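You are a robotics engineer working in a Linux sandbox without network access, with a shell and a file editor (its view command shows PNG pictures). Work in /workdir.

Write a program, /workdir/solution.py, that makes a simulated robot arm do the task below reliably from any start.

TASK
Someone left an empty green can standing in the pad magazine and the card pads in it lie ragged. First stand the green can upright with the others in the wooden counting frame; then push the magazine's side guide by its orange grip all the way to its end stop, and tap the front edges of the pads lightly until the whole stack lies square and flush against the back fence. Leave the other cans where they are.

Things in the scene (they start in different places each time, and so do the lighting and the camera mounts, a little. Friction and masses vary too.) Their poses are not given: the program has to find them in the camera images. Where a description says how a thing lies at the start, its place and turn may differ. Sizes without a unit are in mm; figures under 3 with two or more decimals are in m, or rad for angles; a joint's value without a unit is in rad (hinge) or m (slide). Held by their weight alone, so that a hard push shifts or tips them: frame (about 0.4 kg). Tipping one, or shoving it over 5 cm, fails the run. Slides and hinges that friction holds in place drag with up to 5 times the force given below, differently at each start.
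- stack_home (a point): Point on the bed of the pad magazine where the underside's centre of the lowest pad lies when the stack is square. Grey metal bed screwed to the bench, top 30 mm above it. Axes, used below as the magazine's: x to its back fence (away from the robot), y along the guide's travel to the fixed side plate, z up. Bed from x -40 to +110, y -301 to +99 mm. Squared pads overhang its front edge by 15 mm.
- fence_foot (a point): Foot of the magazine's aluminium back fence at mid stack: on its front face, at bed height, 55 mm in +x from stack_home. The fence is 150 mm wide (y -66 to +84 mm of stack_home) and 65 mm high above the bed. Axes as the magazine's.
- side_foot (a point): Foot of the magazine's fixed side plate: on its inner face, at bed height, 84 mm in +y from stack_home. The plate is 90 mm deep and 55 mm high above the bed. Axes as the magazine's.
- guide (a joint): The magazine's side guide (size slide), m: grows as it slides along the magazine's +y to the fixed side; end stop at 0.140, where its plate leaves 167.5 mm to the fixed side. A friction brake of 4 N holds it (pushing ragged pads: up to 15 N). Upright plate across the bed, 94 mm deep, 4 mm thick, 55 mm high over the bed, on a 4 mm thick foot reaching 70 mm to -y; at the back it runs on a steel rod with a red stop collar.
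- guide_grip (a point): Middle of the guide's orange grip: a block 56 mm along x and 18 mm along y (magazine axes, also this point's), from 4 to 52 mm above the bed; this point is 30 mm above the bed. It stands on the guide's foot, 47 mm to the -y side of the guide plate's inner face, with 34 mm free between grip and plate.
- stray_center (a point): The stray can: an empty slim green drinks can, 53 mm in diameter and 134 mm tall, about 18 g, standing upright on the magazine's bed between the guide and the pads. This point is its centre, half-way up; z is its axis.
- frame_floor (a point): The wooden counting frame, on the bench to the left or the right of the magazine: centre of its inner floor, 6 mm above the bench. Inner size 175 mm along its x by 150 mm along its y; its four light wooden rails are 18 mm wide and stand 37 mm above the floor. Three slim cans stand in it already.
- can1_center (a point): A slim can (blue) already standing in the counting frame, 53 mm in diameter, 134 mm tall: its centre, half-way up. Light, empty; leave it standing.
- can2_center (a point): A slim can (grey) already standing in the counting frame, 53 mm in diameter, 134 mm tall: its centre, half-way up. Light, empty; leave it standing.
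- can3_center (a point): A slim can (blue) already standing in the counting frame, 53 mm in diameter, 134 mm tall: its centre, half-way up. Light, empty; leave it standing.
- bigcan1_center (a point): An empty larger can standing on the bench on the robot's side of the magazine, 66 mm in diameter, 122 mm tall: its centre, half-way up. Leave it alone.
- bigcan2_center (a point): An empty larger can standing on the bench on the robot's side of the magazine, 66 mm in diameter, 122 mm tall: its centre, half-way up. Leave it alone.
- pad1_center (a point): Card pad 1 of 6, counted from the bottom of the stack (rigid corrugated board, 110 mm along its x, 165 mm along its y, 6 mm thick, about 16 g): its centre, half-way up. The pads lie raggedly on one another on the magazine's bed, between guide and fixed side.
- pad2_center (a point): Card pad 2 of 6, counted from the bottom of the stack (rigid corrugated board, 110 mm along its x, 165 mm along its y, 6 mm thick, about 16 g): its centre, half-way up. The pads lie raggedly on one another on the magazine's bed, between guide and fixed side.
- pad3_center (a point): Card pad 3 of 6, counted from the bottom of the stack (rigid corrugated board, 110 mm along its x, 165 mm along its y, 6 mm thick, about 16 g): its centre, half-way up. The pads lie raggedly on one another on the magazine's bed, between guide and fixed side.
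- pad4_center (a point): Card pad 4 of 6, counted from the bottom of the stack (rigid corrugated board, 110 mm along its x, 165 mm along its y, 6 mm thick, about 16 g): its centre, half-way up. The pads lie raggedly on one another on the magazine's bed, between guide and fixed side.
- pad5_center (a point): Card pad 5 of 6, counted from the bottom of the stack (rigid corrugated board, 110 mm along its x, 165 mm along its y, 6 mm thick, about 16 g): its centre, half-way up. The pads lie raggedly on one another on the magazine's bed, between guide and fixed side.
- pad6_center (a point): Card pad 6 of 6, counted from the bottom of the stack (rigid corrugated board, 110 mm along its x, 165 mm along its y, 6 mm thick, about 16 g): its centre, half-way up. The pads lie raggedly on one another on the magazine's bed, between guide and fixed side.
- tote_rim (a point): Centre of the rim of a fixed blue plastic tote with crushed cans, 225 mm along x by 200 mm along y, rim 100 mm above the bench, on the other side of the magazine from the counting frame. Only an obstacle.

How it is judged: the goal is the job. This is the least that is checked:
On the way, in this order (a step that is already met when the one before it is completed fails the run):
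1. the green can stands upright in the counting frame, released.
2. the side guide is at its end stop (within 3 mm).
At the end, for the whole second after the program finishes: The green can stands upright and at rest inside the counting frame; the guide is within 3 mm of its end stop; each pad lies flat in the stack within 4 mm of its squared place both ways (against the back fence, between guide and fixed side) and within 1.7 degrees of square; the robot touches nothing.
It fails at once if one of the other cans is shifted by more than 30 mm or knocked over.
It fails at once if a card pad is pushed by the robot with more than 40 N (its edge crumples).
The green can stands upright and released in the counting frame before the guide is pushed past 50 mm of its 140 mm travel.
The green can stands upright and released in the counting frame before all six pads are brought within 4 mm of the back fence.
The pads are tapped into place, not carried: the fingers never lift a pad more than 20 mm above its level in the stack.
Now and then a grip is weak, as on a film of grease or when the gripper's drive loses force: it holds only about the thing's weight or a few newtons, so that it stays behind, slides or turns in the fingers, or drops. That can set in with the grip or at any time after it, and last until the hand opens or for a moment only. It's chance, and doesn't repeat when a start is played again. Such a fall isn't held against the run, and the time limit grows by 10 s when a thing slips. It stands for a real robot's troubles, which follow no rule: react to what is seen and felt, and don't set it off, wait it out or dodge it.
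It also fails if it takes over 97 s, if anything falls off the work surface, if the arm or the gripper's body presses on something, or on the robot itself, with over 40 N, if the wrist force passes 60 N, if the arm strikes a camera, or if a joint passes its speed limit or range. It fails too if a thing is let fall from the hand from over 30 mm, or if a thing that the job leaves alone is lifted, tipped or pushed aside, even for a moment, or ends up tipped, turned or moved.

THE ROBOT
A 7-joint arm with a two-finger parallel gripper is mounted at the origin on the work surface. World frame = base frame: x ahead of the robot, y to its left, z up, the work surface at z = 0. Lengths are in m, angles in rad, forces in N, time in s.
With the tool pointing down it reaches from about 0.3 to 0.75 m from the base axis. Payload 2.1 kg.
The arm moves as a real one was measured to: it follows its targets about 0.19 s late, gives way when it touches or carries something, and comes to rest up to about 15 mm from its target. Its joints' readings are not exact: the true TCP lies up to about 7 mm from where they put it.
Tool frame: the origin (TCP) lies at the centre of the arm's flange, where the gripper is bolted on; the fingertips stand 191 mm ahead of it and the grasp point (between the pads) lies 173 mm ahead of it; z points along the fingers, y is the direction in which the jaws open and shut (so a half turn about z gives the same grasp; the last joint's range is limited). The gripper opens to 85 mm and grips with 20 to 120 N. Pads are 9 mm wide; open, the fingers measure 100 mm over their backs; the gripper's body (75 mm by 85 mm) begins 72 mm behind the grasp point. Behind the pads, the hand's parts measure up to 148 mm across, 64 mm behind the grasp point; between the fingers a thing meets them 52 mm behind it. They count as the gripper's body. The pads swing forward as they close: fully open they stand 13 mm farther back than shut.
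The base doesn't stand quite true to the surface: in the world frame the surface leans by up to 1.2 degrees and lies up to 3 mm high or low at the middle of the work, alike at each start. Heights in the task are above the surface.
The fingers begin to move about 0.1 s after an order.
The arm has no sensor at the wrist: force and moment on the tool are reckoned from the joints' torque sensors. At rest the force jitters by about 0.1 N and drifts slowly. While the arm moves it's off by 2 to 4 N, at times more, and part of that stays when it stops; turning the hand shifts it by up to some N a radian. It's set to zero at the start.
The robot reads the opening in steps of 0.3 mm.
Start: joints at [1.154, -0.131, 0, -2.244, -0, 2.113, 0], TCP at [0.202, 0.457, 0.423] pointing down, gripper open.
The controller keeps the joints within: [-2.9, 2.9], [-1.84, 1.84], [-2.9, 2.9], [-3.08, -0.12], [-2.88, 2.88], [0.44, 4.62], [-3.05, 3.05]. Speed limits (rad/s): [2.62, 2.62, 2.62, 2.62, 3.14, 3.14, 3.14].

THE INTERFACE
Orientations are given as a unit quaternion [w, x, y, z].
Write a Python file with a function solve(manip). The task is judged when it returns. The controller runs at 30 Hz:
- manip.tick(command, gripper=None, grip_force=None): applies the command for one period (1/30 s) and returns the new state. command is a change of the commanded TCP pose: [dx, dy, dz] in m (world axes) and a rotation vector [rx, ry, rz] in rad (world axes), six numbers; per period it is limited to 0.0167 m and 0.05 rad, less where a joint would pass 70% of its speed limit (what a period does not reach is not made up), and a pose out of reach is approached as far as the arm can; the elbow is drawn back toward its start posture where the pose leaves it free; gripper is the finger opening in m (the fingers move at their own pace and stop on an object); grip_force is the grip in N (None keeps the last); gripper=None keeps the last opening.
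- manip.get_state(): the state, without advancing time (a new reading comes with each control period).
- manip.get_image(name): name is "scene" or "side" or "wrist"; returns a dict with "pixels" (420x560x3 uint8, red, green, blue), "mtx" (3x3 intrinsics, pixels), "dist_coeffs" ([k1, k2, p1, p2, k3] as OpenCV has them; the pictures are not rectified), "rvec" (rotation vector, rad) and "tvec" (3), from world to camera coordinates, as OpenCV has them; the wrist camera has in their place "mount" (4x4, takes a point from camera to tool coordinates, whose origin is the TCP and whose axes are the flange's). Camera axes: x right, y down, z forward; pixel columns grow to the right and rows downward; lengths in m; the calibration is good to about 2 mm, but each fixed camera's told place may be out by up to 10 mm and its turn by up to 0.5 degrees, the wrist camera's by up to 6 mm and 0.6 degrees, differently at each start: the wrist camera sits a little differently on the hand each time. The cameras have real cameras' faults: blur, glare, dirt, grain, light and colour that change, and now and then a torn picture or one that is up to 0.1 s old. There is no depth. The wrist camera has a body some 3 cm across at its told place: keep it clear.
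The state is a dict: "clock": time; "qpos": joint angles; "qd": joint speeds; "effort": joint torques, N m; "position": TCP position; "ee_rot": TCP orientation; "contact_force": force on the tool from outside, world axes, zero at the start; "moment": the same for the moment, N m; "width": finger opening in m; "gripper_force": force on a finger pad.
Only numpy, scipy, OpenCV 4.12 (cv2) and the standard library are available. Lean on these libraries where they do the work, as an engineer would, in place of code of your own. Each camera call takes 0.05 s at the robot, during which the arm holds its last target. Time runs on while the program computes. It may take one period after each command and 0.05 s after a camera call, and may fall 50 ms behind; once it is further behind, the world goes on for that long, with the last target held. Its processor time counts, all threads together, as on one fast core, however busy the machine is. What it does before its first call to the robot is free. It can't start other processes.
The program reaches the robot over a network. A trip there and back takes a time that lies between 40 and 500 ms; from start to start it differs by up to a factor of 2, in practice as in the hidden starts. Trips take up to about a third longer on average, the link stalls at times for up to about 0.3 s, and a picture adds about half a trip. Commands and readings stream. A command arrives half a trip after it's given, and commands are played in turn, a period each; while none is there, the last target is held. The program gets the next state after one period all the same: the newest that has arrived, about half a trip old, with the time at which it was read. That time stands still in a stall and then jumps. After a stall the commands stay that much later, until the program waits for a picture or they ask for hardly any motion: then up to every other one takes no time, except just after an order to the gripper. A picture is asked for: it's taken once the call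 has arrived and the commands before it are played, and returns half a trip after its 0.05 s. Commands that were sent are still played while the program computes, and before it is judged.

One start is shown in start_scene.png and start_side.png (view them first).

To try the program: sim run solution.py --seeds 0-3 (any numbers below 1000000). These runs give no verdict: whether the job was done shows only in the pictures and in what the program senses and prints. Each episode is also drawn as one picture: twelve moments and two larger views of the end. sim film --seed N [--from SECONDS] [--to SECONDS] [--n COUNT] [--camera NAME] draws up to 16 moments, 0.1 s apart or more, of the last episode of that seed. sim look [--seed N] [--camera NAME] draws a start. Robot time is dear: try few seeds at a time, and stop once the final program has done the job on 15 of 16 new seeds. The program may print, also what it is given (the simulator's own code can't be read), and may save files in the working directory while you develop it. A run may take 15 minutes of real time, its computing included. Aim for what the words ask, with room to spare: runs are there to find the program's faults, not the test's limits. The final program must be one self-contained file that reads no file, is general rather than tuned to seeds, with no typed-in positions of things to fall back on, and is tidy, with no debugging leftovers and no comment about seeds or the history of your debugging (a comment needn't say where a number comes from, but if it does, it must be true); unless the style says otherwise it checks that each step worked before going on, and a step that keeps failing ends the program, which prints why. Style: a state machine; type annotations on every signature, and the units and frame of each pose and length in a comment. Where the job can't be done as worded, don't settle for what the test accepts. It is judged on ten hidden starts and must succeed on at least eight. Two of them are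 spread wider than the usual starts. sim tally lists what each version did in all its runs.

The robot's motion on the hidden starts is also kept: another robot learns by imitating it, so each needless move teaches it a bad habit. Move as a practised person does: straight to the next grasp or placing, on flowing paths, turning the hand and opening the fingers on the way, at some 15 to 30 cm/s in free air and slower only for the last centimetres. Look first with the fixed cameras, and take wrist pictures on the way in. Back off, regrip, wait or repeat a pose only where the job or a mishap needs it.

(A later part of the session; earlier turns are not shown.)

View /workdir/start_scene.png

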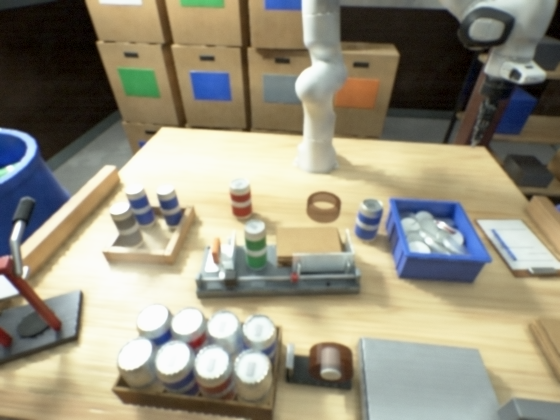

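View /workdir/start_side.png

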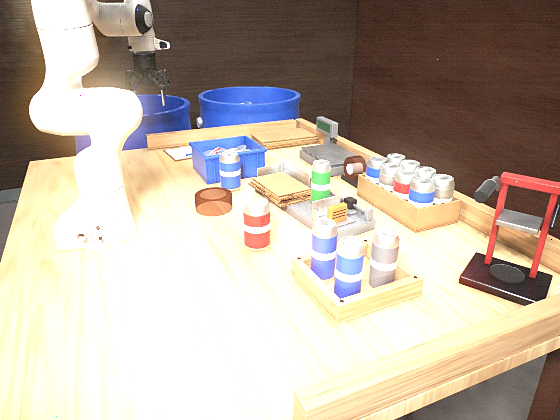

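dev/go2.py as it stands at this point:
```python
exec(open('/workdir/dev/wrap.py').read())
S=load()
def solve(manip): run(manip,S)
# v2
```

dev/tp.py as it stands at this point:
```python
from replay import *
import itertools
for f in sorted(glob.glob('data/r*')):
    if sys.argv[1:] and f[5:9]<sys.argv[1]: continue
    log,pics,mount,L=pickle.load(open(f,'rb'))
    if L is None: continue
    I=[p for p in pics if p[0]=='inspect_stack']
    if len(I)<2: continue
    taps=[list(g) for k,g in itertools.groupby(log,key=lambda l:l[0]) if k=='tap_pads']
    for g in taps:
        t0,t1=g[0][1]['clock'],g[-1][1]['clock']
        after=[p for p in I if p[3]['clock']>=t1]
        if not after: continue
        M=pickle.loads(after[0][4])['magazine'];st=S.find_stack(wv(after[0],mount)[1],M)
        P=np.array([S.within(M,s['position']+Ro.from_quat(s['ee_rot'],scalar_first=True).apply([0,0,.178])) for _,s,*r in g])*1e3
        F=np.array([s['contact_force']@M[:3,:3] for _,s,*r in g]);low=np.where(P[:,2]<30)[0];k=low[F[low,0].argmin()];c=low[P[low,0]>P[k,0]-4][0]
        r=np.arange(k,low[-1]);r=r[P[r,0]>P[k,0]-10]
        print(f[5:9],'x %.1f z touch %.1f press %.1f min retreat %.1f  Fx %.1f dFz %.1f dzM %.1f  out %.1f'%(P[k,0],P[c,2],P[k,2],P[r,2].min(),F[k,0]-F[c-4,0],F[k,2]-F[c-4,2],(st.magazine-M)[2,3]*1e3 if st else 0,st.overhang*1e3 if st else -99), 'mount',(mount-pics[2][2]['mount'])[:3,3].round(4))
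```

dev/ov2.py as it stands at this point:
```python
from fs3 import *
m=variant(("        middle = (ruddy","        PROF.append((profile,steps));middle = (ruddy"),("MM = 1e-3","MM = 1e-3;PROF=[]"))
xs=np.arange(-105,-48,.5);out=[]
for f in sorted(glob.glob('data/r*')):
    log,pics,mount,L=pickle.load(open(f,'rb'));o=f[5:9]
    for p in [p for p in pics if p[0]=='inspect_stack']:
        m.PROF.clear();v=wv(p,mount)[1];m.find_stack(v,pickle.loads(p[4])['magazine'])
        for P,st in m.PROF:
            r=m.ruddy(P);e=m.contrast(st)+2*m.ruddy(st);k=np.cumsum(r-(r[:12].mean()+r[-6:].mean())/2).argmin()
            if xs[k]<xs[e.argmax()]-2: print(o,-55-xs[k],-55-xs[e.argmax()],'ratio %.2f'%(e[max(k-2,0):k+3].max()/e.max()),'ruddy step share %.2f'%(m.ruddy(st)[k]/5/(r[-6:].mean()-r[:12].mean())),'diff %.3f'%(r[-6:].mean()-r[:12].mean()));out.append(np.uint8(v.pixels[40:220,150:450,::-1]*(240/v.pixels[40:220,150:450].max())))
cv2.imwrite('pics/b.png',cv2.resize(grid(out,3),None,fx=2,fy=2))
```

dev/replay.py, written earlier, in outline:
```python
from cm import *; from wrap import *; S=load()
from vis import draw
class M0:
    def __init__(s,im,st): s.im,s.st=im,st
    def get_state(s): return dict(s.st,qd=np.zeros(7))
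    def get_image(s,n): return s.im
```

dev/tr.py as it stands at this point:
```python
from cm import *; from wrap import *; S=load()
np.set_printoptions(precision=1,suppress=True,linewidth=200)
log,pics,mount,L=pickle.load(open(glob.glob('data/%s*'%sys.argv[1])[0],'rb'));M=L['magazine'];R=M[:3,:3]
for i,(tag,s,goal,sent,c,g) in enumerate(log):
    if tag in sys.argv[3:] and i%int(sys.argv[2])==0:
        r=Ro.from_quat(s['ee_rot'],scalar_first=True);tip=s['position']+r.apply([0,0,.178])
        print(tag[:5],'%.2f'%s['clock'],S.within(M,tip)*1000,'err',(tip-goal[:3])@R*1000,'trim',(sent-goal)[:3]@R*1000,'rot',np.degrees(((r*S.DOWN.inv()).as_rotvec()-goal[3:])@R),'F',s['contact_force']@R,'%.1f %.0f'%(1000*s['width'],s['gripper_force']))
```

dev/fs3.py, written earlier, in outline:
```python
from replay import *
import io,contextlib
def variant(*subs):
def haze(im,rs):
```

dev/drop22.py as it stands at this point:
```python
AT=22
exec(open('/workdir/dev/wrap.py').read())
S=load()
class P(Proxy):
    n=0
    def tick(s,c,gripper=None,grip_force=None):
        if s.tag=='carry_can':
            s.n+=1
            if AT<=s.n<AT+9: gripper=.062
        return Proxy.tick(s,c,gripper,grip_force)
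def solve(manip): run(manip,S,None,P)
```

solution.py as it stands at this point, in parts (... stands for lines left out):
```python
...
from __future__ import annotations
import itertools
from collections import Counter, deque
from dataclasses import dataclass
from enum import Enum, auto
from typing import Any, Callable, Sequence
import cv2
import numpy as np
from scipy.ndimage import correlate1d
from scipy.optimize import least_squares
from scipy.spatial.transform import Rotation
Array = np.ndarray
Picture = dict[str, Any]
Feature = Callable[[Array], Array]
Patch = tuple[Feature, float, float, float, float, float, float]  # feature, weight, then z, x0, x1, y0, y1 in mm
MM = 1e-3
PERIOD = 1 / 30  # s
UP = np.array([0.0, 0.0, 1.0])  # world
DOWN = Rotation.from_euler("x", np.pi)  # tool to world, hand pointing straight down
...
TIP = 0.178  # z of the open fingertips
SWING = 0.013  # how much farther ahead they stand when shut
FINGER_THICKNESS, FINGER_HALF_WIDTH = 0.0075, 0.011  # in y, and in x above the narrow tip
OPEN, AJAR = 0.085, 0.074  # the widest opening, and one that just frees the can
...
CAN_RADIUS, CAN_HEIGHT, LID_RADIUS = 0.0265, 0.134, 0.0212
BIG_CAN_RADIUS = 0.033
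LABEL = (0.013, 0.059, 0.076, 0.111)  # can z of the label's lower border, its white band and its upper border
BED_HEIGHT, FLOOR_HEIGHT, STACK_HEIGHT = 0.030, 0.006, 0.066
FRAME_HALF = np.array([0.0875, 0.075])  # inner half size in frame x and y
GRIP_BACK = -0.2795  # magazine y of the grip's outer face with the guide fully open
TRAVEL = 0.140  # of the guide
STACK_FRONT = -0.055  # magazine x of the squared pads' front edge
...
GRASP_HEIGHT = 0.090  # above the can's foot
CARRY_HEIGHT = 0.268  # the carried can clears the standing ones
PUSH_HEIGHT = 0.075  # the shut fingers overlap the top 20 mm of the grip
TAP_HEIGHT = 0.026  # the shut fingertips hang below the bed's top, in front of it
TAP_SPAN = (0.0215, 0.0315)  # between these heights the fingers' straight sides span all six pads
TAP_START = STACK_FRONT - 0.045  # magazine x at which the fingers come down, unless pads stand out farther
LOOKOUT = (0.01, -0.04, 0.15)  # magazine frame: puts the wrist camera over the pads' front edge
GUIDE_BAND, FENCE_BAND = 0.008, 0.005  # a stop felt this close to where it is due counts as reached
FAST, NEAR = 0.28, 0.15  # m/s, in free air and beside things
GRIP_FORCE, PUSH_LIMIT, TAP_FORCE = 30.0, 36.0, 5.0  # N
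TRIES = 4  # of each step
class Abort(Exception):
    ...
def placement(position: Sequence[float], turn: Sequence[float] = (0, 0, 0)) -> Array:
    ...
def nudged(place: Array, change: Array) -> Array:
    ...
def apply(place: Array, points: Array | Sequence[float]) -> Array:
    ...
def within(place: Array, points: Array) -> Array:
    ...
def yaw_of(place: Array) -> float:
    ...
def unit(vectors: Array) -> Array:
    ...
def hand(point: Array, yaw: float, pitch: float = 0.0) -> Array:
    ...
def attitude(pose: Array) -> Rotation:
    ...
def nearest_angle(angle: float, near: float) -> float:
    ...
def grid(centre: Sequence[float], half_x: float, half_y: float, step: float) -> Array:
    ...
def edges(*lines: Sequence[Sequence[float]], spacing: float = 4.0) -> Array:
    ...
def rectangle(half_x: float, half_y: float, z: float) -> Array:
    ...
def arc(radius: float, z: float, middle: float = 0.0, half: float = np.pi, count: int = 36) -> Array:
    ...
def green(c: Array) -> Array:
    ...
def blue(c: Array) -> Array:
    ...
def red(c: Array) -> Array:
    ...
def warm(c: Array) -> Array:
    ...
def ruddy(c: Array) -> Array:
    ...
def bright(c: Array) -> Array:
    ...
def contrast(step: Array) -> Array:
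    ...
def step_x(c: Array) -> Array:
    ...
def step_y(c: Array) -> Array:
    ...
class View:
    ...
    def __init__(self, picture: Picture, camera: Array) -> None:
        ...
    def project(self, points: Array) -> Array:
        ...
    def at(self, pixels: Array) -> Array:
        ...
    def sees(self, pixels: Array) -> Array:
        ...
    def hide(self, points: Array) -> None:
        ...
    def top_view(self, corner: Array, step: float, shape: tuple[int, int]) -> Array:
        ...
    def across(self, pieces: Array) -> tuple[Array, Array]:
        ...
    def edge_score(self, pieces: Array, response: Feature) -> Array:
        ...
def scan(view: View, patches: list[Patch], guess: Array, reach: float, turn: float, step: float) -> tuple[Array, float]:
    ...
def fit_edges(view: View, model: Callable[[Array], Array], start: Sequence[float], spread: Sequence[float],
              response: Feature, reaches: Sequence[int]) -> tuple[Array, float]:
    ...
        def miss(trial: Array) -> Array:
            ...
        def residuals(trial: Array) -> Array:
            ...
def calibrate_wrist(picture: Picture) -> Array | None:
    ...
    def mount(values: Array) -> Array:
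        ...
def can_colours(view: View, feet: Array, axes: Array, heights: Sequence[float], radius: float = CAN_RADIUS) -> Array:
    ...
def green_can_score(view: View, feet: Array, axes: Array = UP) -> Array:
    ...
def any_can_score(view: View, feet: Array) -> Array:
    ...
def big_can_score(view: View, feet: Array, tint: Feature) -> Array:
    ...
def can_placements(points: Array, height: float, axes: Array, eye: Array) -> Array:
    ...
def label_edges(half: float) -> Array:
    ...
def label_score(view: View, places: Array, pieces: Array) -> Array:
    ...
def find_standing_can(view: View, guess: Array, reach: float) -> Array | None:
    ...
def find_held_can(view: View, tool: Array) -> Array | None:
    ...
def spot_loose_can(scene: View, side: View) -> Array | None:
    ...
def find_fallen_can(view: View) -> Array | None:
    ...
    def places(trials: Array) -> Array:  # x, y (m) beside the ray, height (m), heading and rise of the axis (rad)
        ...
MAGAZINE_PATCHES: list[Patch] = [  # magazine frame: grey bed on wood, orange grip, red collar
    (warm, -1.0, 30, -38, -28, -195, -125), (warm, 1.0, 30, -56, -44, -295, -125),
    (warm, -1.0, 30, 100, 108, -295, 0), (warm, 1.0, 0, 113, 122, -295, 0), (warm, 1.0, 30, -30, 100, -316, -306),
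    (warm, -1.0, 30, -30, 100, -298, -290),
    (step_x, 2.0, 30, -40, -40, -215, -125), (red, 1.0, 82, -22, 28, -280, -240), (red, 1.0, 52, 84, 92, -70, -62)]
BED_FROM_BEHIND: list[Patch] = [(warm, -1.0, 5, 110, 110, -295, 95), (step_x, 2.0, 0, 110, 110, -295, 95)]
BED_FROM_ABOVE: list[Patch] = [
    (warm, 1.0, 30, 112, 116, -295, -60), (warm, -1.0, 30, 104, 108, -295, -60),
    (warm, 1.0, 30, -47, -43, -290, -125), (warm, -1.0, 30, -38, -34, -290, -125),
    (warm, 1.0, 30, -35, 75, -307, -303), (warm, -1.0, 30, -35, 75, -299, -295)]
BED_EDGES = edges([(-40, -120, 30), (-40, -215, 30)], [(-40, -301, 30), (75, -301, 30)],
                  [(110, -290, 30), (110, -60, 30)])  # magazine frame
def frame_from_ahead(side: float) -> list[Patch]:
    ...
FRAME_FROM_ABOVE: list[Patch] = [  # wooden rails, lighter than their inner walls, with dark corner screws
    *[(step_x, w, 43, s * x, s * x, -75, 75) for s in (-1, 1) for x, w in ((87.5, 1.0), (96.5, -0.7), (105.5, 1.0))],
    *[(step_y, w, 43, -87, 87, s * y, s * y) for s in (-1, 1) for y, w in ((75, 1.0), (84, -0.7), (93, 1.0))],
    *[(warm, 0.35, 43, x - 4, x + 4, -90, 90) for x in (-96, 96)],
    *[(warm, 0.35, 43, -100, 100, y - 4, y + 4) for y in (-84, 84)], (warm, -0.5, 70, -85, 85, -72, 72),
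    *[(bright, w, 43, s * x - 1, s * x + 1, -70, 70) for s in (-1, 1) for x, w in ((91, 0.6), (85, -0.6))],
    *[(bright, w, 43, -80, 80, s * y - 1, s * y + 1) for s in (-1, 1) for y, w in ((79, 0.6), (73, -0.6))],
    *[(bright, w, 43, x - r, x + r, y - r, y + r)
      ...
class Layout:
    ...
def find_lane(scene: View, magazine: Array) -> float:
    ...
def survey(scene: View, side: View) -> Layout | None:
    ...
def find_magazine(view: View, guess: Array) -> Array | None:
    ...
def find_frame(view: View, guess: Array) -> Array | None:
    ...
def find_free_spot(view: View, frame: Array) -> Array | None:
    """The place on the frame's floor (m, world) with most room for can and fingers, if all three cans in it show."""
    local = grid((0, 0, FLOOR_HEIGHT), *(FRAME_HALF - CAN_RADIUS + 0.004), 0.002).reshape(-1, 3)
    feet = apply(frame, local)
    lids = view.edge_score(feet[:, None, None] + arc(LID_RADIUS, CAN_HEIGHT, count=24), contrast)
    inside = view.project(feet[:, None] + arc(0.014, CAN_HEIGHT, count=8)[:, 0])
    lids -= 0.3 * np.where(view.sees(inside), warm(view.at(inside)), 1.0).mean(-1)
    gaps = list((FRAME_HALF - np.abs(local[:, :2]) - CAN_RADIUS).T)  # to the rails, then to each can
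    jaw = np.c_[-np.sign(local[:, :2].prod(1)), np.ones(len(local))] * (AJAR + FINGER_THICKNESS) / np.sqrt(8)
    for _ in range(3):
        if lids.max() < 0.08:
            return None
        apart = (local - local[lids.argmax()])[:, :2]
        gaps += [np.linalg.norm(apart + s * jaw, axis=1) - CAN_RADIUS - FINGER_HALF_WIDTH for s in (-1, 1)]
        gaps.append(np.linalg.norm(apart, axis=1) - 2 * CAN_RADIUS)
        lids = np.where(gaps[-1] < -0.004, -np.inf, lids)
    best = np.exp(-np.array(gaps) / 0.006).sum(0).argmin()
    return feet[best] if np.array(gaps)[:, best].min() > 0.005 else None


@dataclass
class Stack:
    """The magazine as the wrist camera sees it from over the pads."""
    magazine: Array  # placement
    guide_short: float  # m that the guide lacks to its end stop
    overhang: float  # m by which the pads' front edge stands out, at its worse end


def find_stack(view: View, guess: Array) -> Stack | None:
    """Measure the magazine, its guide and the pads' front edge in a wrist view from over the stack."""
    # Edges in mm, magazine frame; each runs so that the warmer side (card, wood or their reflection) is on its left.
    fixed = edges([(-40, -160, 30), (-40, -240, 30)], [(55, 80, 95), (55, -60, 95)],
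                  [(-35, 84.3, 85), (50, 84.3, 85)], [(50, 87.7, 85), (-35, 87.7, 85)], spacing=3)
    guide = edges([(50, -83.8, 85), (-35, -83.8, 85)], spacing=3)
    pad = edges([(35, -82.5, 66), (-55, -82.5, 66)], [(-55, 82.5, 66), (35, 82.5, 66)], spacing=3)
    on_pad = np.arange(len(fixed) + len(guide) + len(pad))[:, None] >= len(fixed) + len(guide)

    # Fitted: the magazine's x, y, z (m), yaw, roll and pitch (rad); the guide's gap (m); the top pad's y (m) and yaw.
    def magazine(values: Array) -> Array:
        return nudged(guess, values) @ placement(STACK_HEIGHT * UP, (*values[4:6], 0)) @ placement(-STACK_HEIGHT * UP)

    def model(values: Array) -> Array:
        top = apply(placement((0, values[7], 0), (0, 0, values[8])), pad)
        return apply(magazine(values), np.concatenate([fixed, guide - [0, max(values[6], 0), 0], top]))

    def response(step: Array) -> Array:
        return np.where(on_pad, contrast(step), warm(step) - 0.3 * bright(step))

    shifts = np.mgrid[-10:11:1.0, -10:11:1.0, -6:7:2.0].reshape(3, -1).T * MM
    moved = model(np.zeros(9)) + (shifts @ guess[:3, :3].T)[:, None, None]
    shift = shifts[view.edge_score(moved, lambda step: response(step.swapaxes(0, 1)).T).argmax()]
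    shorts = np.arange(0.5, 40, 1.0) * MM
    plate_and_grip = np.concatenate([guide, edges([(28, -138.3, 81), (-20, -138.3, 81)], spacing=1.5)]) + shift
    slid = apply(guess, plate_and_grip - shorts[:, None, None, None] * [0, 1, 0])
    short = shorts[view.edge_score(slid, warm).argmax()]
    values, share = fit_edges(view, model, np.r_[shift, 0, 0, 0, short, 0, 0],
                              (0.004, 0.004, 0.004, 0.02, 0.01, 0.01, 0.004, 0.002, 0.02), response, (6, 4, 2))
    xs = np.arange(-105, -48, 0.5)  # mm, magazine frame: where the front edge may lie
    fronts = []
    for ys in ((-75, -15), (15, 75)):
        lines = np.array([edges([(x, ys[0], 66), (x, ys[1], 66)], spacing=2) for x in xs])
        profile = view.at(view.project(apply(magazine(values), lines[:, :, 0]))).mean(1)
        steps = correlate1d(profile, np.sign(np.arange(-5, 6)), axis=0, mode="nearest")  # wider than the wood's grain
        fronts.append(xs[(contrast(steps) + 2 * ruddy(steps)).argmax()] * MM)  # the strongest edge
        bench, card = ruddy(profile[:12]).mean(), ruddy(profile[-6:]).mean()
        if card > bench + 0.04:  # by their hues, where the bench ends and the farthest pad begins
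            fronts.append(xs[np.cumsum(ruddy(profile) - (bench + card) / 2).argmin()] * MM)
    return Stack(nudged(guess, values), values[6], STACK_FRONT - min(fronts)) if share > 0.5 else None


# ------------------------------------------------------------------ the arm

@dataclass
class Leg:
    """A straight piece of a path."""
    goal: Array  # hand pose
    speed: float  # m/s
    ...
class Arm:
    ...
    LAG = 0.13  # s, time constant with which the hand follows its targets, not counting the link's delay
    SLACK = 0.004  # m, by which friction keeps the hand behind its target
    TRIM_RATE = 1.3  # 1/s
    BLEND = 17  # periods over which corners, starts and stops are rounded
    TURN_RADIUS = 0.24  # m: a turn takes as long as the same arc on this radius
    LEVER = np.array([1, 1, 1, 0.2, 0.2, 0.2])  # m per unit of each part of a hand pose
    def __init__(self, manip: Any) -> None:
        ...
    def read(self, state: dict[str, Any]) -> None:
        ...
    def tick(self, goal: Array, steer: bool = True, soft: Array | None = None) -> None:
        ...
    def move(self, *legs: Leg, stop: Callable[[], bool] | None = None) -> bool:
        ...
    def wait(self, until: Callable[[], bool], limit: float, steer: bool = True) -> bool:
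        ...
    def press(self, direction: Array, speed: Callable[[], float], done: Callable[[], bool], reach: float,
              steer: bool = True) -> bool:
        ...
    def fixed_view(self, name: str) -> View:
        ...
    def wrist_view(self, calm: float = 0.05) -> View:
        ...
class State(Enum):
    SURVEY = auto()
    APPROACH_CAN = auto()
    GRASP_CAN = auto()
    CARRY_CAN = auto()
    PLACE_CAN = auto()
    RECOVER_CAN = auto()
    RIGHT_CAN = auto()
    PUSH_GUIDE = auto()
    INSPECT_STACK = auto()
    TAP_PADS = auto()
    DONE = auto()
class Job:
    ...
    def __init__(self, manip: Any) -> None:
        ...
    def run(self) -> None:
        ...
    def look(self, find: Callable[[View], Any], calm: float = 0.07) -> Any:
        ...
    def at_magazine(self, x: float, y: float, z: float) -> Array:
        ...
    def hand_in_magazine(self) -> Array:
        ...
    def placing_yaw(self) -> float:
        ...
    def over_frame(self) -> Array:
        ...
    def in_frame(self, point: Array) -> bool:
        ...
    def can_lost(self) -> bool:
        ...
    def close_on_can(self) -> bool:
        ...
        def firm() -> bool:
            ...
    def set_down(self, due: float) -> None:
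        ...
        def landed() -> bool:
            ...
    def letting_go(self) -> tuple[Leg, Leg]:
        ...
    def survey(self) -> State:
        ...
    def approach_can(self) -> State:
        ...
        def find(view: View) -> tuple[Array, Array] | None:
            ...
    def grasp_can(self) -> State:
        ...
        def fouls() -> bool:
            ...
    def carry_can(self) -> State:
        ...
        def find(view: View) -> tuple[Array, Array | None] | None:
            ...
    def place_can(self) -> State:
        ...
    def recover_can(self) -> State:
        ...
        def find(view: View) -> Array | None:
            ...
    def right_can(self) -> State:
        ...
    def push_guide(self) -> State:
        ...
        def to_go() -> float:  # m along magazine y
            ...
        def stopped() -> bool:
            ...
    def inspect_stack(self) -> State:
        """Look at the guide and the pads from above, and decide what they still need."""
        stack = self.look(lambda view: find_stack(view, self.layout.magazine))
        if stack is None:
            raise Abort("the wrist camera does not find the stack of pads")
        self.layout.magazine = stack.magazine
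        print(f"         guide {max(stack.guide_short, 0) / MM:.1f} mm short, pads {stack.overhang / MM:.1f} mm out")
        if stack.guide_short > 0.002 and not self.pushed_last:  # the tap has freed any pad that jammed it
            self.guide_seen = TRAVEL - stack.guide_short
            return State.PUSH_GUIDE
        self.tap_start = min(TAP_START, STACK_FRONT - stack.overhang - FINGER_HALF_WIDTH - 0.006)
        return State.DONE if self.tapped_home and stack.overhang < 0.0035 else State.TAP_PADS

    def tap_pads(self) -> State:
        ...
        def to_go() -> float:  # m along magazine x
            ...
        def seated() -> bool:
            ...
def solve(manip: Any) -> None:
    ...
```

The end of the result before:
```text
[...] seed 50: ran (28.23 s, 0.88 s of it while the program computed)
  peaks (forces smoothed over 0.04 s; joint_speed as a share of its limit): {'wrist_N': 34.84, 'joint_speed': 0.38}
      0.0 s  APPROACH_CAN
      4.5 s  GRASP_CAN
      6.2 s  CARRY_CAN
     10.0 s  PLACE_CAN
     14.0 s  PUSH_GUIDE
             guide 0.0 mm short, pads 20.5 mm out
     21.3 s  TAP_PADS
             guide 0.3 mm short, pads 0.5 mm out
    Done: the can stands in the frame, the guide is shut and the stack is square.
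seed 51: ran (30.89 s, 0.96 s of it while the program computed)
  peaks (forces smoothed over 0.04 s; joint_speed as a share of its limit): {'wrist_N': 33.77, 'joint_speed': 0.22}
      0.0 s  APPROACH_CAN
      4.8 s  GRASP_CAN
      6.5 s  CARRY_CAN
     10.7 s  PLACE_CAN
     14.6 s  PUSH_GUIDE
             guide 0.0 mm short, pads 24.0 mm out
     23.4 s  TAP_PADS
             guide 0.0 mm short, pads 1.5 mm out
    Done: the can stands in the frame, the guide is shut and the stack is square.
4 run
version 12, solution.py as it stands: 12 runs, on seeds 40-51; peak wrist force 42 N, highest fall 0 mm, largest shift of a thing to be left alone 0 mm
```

```bash
cd /workdir && cp "$(ls -t pics/film_*_49.png | head -1)" pics/b.png; sim run dev/go2.py --seeds 49 2>&1 | tail -9 | cut -c1-150; python3 dev/tp.py r031; python3 dev/ov2.py | grep r031; python3 - <<'E'
import sys;sys.path.insert(0,'dev')
from replay import *
log,pics,mount,L=pickle.load(open(glob.glob('data/r031*')[0],'rb'))
cv2.imwrite('pics/a.png',grid([cv2.resize(p[2]['pixels'][...,::-1],None,fx=1.6,fy=1.6) for p in pics if p[0]=='inspect_stack'][:2],2))
E
```

View /workdir/pics/a.png

```text
     37.3 s  INSPECT_STACK
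             guide 0.0 mm short, pads 19.5 mm out
     37.8 s  TAP_PADS
     42.6 s  INSPECT_STACK
             guide 0.0 mm short, pads 20.0 mm out
    Stopped: TAP_PADS has not worked in 4 tries.
    saved r031_18359
seed 49 drawn, picture: /workdir/pics/film_66_49.png
1 run
r031 x -66.5 z touch 29.7 press 26.9 min retreat 26.6  Fx -9.5 dFz 4.4 dzM 0.3  out 20.0 mount [0.0041 0.001  0.0011]
r031 x -66.4 z touch 30.0 press 29.3 min retreat 29.0  Fx -3.0 dFz 2.8 dzM -0.5  out 20.0 mount [0.0041 0.001  0.0011]
r031 x -107.5 z touch 28.9 press 27.7 min retreat 27.7  Fx -2.7 dFz -0.2 dzM 0.0  out 19.5 mount [0.0041 0.001  0.0011]
r031 x -66.0 z touch 29.7 press 26.3 min retreat 26.1  Fx -8.3 dFz 5.2 dzM 0.2  out 20.0 mount [0.0041 0.001  0.0011]
Traceback (most recent call last):
  File "/workdir/dev/ov2.py", line 2, in <module>
    m=variant(("        middle = (ruddy","        PROF.append((profile,steps));middle = (ruddy"),("MM = 1e-3","MM = 1e-3;PROF=[]"))
  File "/workdir/dev/fs3.py", line 6, in variant
    for a,b in subs: assert a in t,a; t=t.replace(a,b)
                            ^^^^^^
AssertionError:         middle = (ruddy
```

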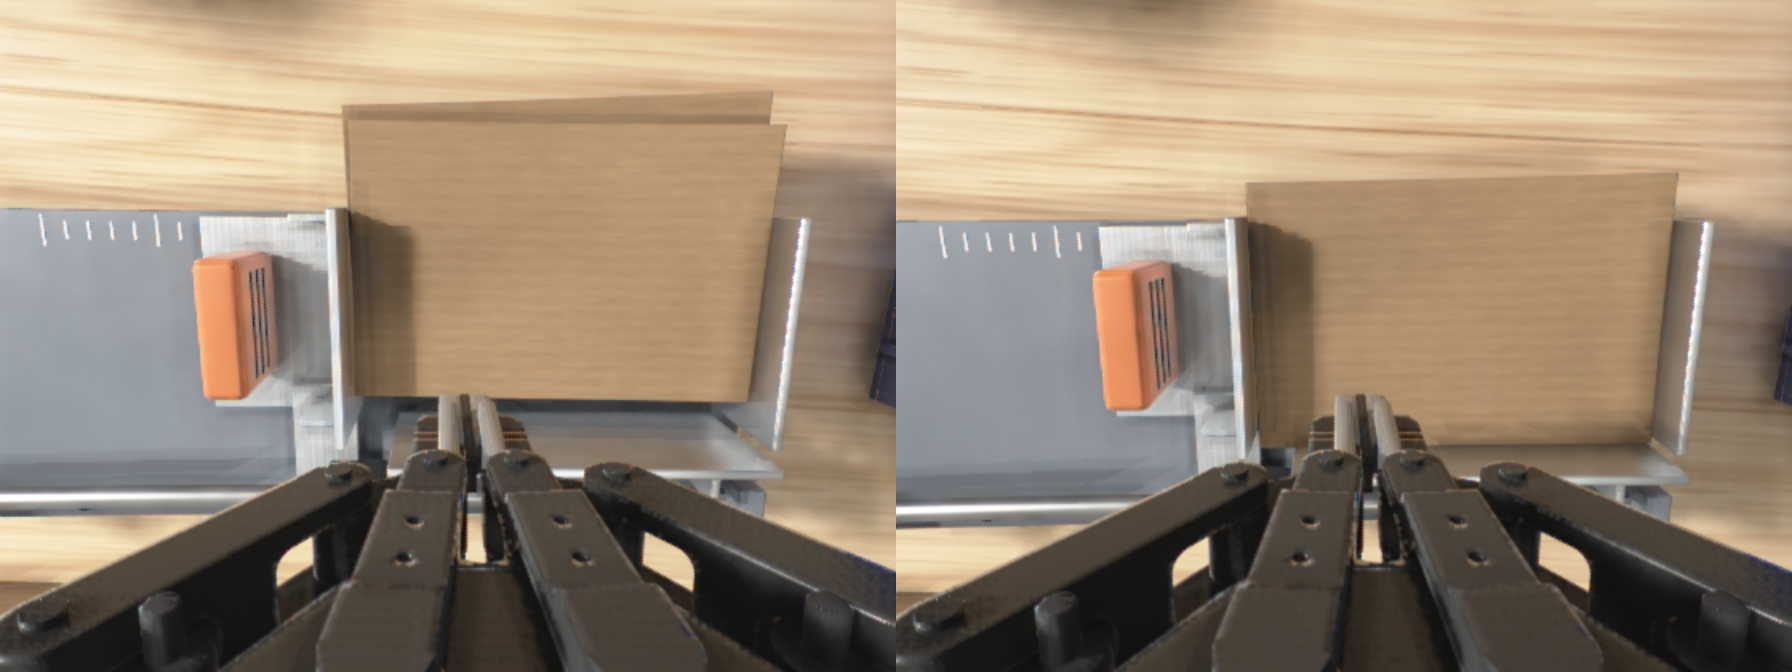

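```bash
cd /workdir && sed -i 's/"        middle = (ruddy","        PROF.append((profile,steps));middle = (ruddy"/"        bench, card =","        PROF.append((profile,steps));bench, card ="/' dev/ov2.py && python3 dev/ov2.py; python3 dev/tr.py r031 3 tap_pads | cut -c1-140 | awk '{ if ($0 ~ /\[ *-(6|7|10|11)[0-9]\.[0-9] +-1[0-9]\.[0-9] +(2|3)[0-9]\./) print }' | sed -n 12,50p
```

```text
r005 14.5 11.5 ratio 0.56 ruddy step share 0.20 diff 0.024
r005 8.5 1.5 ratio 0.46 ruddy step share 0.85 diff 0.018
r021 21.0 15.0 ratio 0.68 ruddy step share 0.59 diff 0.082
r022 17.5 8.0 ratio 0.88 ruddy step share 0.73 diff 0.117
r023 14.5 11.5 ratio 0.82 ruddy step share 0.85 diff 0.114
r026 14.0 11.5 ratio 0.94 ruddy step share 1.07 diff 0.113
tap_p 24.82 [-66.9 -13.6  26.9] err [-11.8   1.3  -1.9] trim [-5.9 -0.3  0.3] rot [ 0.4  1.6 -0.2] F [-9.9  0.2  5.7] -0.0 5
tap_p 24.92 [-66.9 -13.6  26.9] err [-1.9  0.9 -5. ] trim [-8.9 -0.3  0.7] rot [ 0.4  1.7 -0.2] F [-9.5 -0.   5.1] -0.0 5
tap_p 25.02 [-67.1 -13.6  26.8] err [ 8.5  0.5 -9.6] trim [-8.9 -0.3  0.6] rot [ 0.4  1.7 -0.2] F [-6.6 -0.2  3.8] -0.0 3
tap_p 25.12 [-67.7 -13.6  26.6] err [ 15.7   0.2 -18.3] trim [-8.2 -0.4  1.6] rot [ 0.3  1.7 -0.2] F [-0.2 -0.   0.7] -0.0 0
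tap_p 25.23 [-70.3 -13.4  27. ] err [ 16.7   0.2 -32.3] trim [-6.7 -0.4  2.6] rot [ 0.3  1.8 -0.2] F [ 0.1  0.2 -0.2] 0.0 0
tap_p 25.32 [-75.7 -13.1  29.1] err [ 11.5   0.5 -48.8] trim [-5.6 -0.5  2.9] rot [ 0.3  1.8 -0.2] F [0.  1.6 0.1] 0.0 0
tap_p 25.43 [-79.9 -12.8  36.8] err [  4.7   1.4 -59.6] trim [-4.5 -0.7  3.3] rot [ 0.3  1.4 -0.1] F [-0.   2.6 -0.6] 0.0 0
tap_p 28.81 [-108.5  -16.7   32.7] err [-10.6  -1.6   4.5] trim [-2.6  0.2 -1.4] rot [0.1 0.3 0.5] F [-0.5  0.6  0.2] 0.0 0
tap_p 28.93 [-109.5  -16.7   26.3] err [-16.5  -1.6  -2. ] trim [-0.9  0.4 -0.3] rot [0.1 0.5 0.4] F [-0.5  0.1 -0.2] 0.0 0
tap_p 28.98 [-109.3  -16.6   25.4] err [-21.2  -1.5  -2.9] trim [-0.2  0.6  1.1] rot [0.1 0.5 0.3] F [ 0.1  0.  -0.2] 0.0 0
tap_p 29.12 [-103.9  -16.2   27.3] err [-20.9  -1.1  -1. ] trim [0.1 0.8 2.2] rot [0.1 0.1 0.2] F [0.9 0.7 0.6] 0.0 0
tap_p 29.63 [-76.6 -14.8  33.1] err [-17.5   0.3   4.9] trim [0.2 1.  1.5] rot [ 0.1 -1.6  0.1] F [ 0.8  1.5 -0.5] 0.0 0
tap_p 29.71 [-72.9 -14.6  33.2] err [-16.8   0.5   4.9] trim [0.2 1.  0.9] rot [ 0.1 -1.6  0.1] F [ 0.5  2.4 -0.3] 0.0 0
tap_p 29.83 [-66.8 -14.4  33. ] err [-13.7   0.7   4.7] trim [0.2 0.9 0.3] rot [ 0.1 -1.4  0.1] F [-0.6  1.5 -0.2] 0.0 0
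tap_p 29.93 [-65.8 -14.3  31.9] err [-15.7   0.8   3.6] trim [ 0.2  0.8 -0.2] rot [ 0.1 -0.7  0. ] F [-4.4  0.6  1.9] -0.0 2
tap_p 30.12 [-66.2 -14.4  30.5] err [-18.8   0.7   2.1] trim [ 0.1  0.7 -0.6] rot [0.1 0.4 0. ] F [-6.8 -0.1  3.1] -0.0 3
tap_p 30.23 [-66.4 -14.4  30.1] err [-16.5   0.7   0.8] trim [-1.2  0.8 -0.1] rot [0.1 0.9 0. ] F [-8.6  0.4  5.2] -0.0 4
tap_p 30.32 [-66.6 -14.4  29.9] err [-10.4   0.6  -1.7] trim [-4.3  0.8  1. ] rot [0.1 1.3 0. ] F [-9.5  0.9  4.8] -0.0 5
tap_p 30.42 [-66.8 -14.4  29.6] err [-0.8  0.4 -5.6] trim [-7.2  0.9  1.5] rot [0.1 1.6 0. ] F [-9.7  0.5  5.9] -0.0 5
tap_p 30.51 [-66.8 -14.4  29.5] err [  9.4   0.2 -10.9] trim [-7.3  0.8  1.4] rot [0.1 1.6 0. ] F [-9.3  0.5  5.5] -0.0 5
tap_p 30.62 [-67.2 -14.3  29.3] err [ 16.3   0.1 -20.5] trim [-6.5  0.8  2.3] rot [ 0.1  1.6 -0. ] F [-2.7  0.5  1.3] -0.0 1
tap_p 30.91 [-75.8 -13.5  36.1] err [  6.9   1.8 -65.1] trim [-2.8  0.5  3.9] rot [0.1 1.5 0. ] F [ 0.9  1.1 -1.1] 0.0 0
tap_p 34.38 [-107.9  -17.1   34.5] err [-10.   -2.    4.6] trim [-2.5  0.9 -0.8] rot [0.  0.3 0.5] F [ 1.5  0.8 -0.1] 0.0 0
tap_p 34.48 [-108.9  -17.1   28.7] err [-15.9  -2.   -1.1] trim [-0.8  1.1  0.2] rot [0.  0.5 0.4] F [ 0.7  1.4 -1.4] 0.0 0
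tap_p 34.67 [-103.4  -16.8   29.2] err [-20.4  -1.7  -0.6] trim [0.2 1.6 2.4] rot [0.  0.1 0.3] F [ 0.2  0.6 -0.9] 0.0 0
tap_p 35.08 [-77.1 -15.5  35.3] err [-13.   -0.4   5.5] trim [0.3 2.1 1.8] rot [ 0.  -1.6  0.1] F [0.7 0.9 0.4] 0.0 0
tap_p 35.17 [-72.3 -15.2  35. ] err [-11.2  -0.2   5.2] trim [0.3 2.2 1.2] rot [ 0.  -1.5  0.1] F [-0.1  0.3 -0.8] 0.0 0
tap_p 35.27 [-67.6 -15.1  34.5] err [-9.6  0.   4.7] trim [0.3 2.2 0.6] rot [ 0.  -1.4  0.1] F [ 0.3  0.2 -0.9] 0.0 0
tap_p 36.17 [-67.6 -14.9  31. ] err [ 16.9   0.1 -21.6] trim [-6.1  2.1  2.6] rot [0.1 1.5 0. ] F [1.9 0.7 0.3] 0.0 0
tap_p 36.27 [-70.6 -14.7  32.1] err [ 16.3   0.3 -36.3] trim [-4.6  2.1  3.3] rot [0.1 1.5 0. ] F [ 1.7  0.6 -1. ] 0.0 0
tap_p 36.38 [-75.4 -14.5  36.2] err [ 10.8   0.6 -51. ] trim [-3.6  2.1  3.6] rot [0.  1.4 0. ] F [ 0.3  0.  -2.2] 0.0 0
tap_p 39.74 [-107.8  -16.9   39. ] err [-7.2 -1.9 14.2] trim [-3.9  1.8 -1.3] rot [0.  0.2 0.7] F [ 1.4 -0.2  0.4] 0.0 0
tap_p 39.83 [-108.8  -16.9   29.5] err [-10.7  -1.8   4.7] trim [-2.7  2.  -1.1] rot [0.  0.3 0.6] F [-0.5  1.4 -1.5] 0.0 0
tap_p 39.94 [-109.8  -16.8   23.3] err [-16.6  -1.8  -1.5] trim [-1.   2.3 -0.1] rot [0.  0.5 0.5] F [1.1 1.3 0.1] 0.0 0
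tap_p 40.03 [-108.8  -16.8   22.2] err [-20.6  -1.7  -2.6] trim [-0.3  2.5  1.2] rot [0.  0.5 0.4] F [ 1.   1.5 -0.4] 0.0 0
tap_p 40.14 [-103.7  -16.6   24.1] err [-20.5  -1.6  -0.7] trim [0.  2.7 2.2] rot [0.  0.1 0.3] F [ 1.7 -0.9 -0.5] 0.0 0
tap_p 40.54 [-77.4 -15.4  30.1] err [-13.2  -0.4   5.3] trim [0.1 3.2 1.7] rot [ 0.  -1.6  0.1] F [ 1.7  1.2 -0.7] 0.0 0
tap_p 40.64 [-72.6 -15.2  29.8] err [-11.4  -0.1   5. ] trim [0.1 3.2 1.1] rot [ 0.  -1.5  0.1] F [1.5 0.5 0.2] 0.0 0
tap_p 40.85 [-65.7 -14.9  28.2] err [-10.5   0.1   3.4] trim [ 0.1  3.2 -0. ] rot [ 0.1 -0.8  0. ] F [-3.  -0.3  1.4] -0.0 2
```

```bash
cd /workdir && cat > dev/ov3.py <<'E'
from fs3 import *
m=variant(("        bench, card =","        PROF.append((profile,view.at(view.project(apply(magazine(values), lines[:, :, 0])))));bench, card ="),("MM = 1e-3","MM = 1e-3;PROF=[]"))
out=[]
for f in sorted(glob.glob('data/r*')):
    log,pics,mount,L=pickle.load(open(f,'rb'))
    for i,p in enumerate([p for p in pics if p[0]=='inspect_stack']):
        m.PROF.clear();m.find_stack(wv(p,mount)[1],pickle.loads(p[4])['magazine']);out.append((f[5:9],i,[q[1] for q in m.PROF]))
pickle.dump(out,open('/tmp/prof.pkl','wb'))
E
python3 dev/ov3.py; python3 - <<'E'
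import pickle,numpy as np,cv2
np.set_printoptions(precision=2,suppress=True,linewidth=220)
O=pickle.load(open('/tmp/prof.pkl','rb'));ims=[]
for n,i,P in O:
    if n=='r031' and i==1:
        for p in P: q=p.mean(1);print(q.mean(1)[::3]);print((q[:,0]-q[:,1])[::3])
    if i<2:
        im=np.exp(np.hstack(P));im=cv2.resize(np.uint8(im*240/im.max())[...,::-1],(180,171));cv2.putText(im,n+' %d'%i,(2,14),0,.5,(255,0,0));ims.append(np.pad(im,((2,2),(2,2),(0,0))))
while len(ims)%10: ims.append(ims[0]*0)
cv2.imwrite('/workdir/pics/a.png',np.vstack([np.hstack(ims[k:k+10]) for k in range(0,len(ims),10)]))
E
```

View /workdir/pics/a.png

```text
[5.34 5.35 5.36 5.36 5.37 5.37 5.37 5.38 5.36 5.33 5.31 5.3  5.32 5.36 5.38 5.38 5.37 5.34 5.35 5.32 5.25 5.24 5.3  5.34 5.33 5.31 5.28 5.25 5.28 5.3  5.32 5.31 5.29 5.15 5.04 5.03 5.01 5.01]
[0.12 0.11 0.1  0.1  0.1  0.09 0.09 0.09 0.11 0.12 0.13 0.14 0.13 0.11 0.1  0.09 0.1  0.11 0.11 0.12 0.16 0.16 0.13 0.12 0.12 0.13 0.14 0.15 0.14 0.13 0.12 0.12 0.13 0.16 0.18 0.18 0.18 0.18]
[5.23 5.26 5.3  5.31 5.31 5.32 5.33 5.35 5.35 5.35 5.33 5.29 5.24 5.25 5.28 5.3  5.31 5.33 5.36 5.37 5.33 5.27 5.27 5.24 5.23 5.22 5.21 5.19 5.2  5.2  5.18 5.19 5.2  5.08 5.05 5.05 5.03 5.04]
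[0.17 0.16 0.14 0.13 0.13 0.13 0.12 0.11 0.11 0.11 0.12 0.15 0.17 0.17 0.15 0.14 0.13 0.12 0.1  0.1  0.12 0.15 0.15 0.16 0.16 0.16 0.17 0.17 0.17 0.16 0.17 0.17 0.16 0.18 0.18 0.18 0.18 0.18]
```

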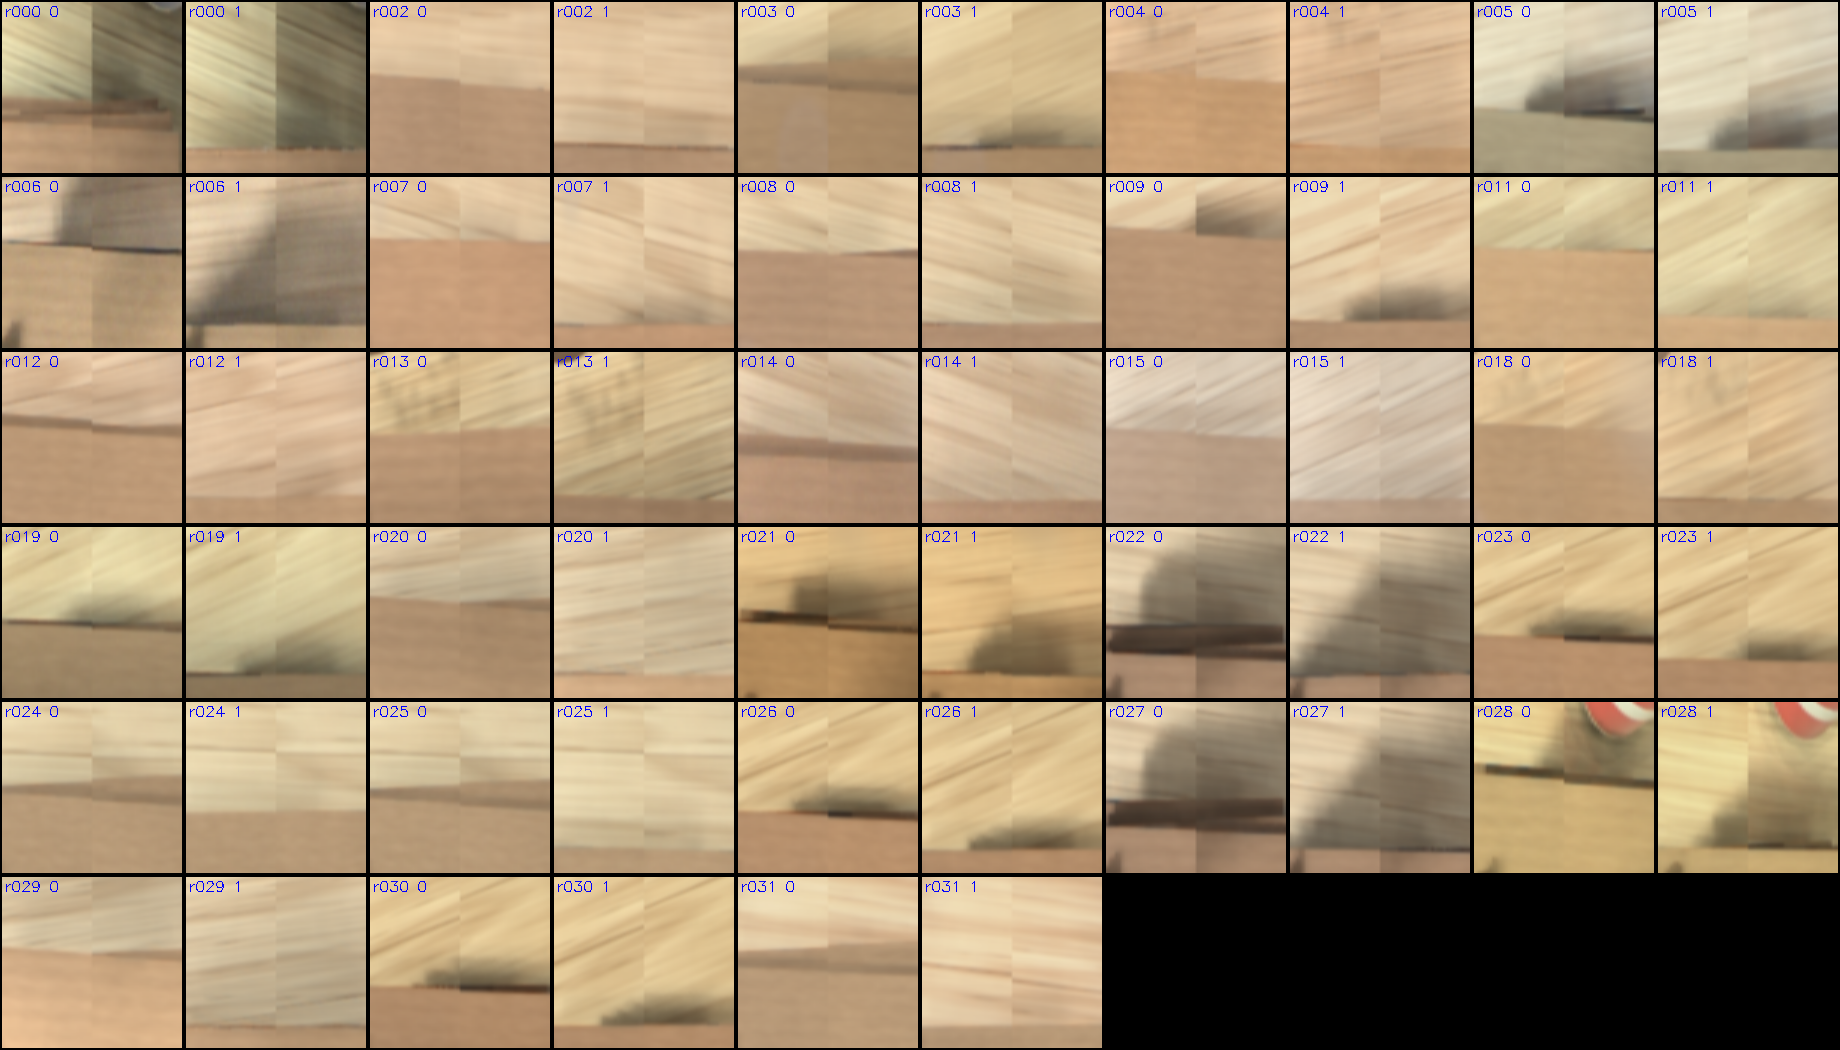

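```bash
cd /workdir && cp solution.py dev/sol_v12.py && python3 - <<'E'
s=open('solution.py').read()
def R(a,b):
    global s
    assert s.count(a)==1,a
    s=s.replace(a,b)
a=s.index("    xs = np.arange(-105");b=s.index("# ------------------------------------------------------------------ the arm")
s=s[:a]+'''    # Between the guides a pad can hardly lie askew, so an edge that stands out at one end only is the wood's grain.
    front = max(find_front(view, magazine(values), *span) for span in ((-0.075, -0.015), (0.015, 0.075)))
    return Stack(nudged(guess, values), values[6], STACK_FRONT - front) if share > 0.5 else None


'''+s[b:]
R('''def find_stack(''','''def find_front(view: View, magazine: Array, low: float, high: float) -> float:
    """The magazine x (m) of the foremost pad's front edge between two magazine y (m), in a wrist view."""
    points = grid((STACK_FRONT - 0.022, (low + high) / 2, STACK_HEIGHT), 0.028, (high - low) / 2, 0.0005)
    profile = view.at(view.project(apply(magazine, points))).mean(1)
    steps = correlate1d(profile, np.sign(np.arange(-5, 6)), axis=0, mode="nearest")  # wider than the wood's grain
    row = (contrast(steps) + 2 * ruddy(steps)).argmax()  # the strongest edge
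    bench, card = ruddy(profile[:12]).mean(), ruddy(profile[-6:]).mean()
    if card > bench + 0.04:  # a lower pad may stand out beyond that edge: see by the hue where the bench ends
        row = min(row, np.cumsum(ruddy(profile) - (bench + card) / 2).argmin())
    return float(points[row, 0, 0])


def find_stack(''')
R("  # m by which the pads' front edge stands out, at its worse end","  # m by which the foremost pad stands out from the squared stack's front")
R("FINGER_HALF_WIDTH - 0.006)","FINGER_HALF_WIDTH - 0.008)")
R("stack.overhang < 0.0035","stack.overhang < 0.0032")
open('solution.py','w').write(s)
E
awk 'length>120{print FILENAME":"FNR": "length}' solution.py; python3 - <<'E'
import sys;sys.path.insert(0,'dev')
from replay import *
o=''
for f in sorted(glob.glob('data/r*')):
    log,pics,mount,L=pickle.load(open(f,'rb'))
    o+=f[5:9]+str([round(float(S.find_stack(wv(p,mount)[1],pickle.loads(p[4])['magazine']).overhang*1e3),1) for p in pics if p[0]=='inspect_stack'])+' '
print(o)
E
sim run dev/drop22.py --seeds 52 2>&1 | cut -c1-170; sim tally | tail -3
```

```text
r000[18.0, 2.0] r001[] r002[22.0, 2.5] r003[30.0, 2.5] r004[24.5, 2.0] r005[11.5, 1.0] r006[24.5, 1.0] r007[29.0, 1.0] r008[25.5, 1.5] r009[31.0, 3.0] r010[] r011[26.5, 3.5, 1.0] r012[26.5, 2.0] r013[23.5, 1.0] r014[19.5, 1.0] r015[22.5, 1.5] r016[] r017[] r018[24.5, 1.0] r019[18.5, 1.5] r020[26.0, 1.0] r021[21.0, 1.0] r022[17.5, 1.5] r023[14.5, 6.0, 1.5] r024[23.0, 14.0, 1.0] r025[22.0, 1.0] r026[14.0, 1.0] r027[18.0, 1.5] r028[22.0, 1.0] r029[25.5, 1.0] r030[14.5, 1.0] r031[27.0, 1.0, 1.5, 1.0, 2.0] 
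seed 52: ran (93.62 s, 2.05 s of it while the program computed)
  peaks (forces smoothed over 0.04 s; joint_speed as a share of its limit): {'wrist_N': 39.04, 'joint_speed': 0.67}
  printed:
      0.0 s  SURVEY
      0.0 s  APPROACH_CAN
      4.7 s  GRASP_CAN
      6.3 s  CARRY_CAN
      7.6 s  RECOVER_CAN
     10.8 s  RIGHT_CAN
     28.4 s  APPROACH_CAN
     30.1 s  RECOVER_CAN
     32.6 s  RIGHT_CAN
     38.8 s  RECOVER_CAN
     42.2 s  RIGHT_CAN
     47.2 s  RECOVER_CAN
     51.7 s  RIGHT_CAN
     68.0 s  APPROACH_CAN
     68.8 s  GRASP_CAN
     71.0 s  CARRY_CAN
     74.5 s  PLACE_CAN
     78.5 s  PUSH_GUIDE
     85.5 s  INSPECT_STACK
             guide 0.0 mm short, pads 32.5 mm out
     86.3 s  TAP_PADS
     91.4 s  INSPECT_STACK
             guide 0.0 mm short, pads 1.5 mm out
    Done: the can stands in the frame, the guide is shut and the stack is square.
    saved r032_14188
seed 52 drawn, picture: /workdir/pics/film_67_52.png
1 run
version 11, dev/go2.py: 4 runs, on seeds 16,21,34,49; peak wrist force 42 N, highest fall 0 mm, largest shift of a thing to be left alone 0 mm
version 12, solution.py: 12 runs, on seeds 40-51; peak wrist force 42 N, highest fall 0 mm, largest shift of a thing to be left alone 0 mm
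The program as it stands hasn't run.
```

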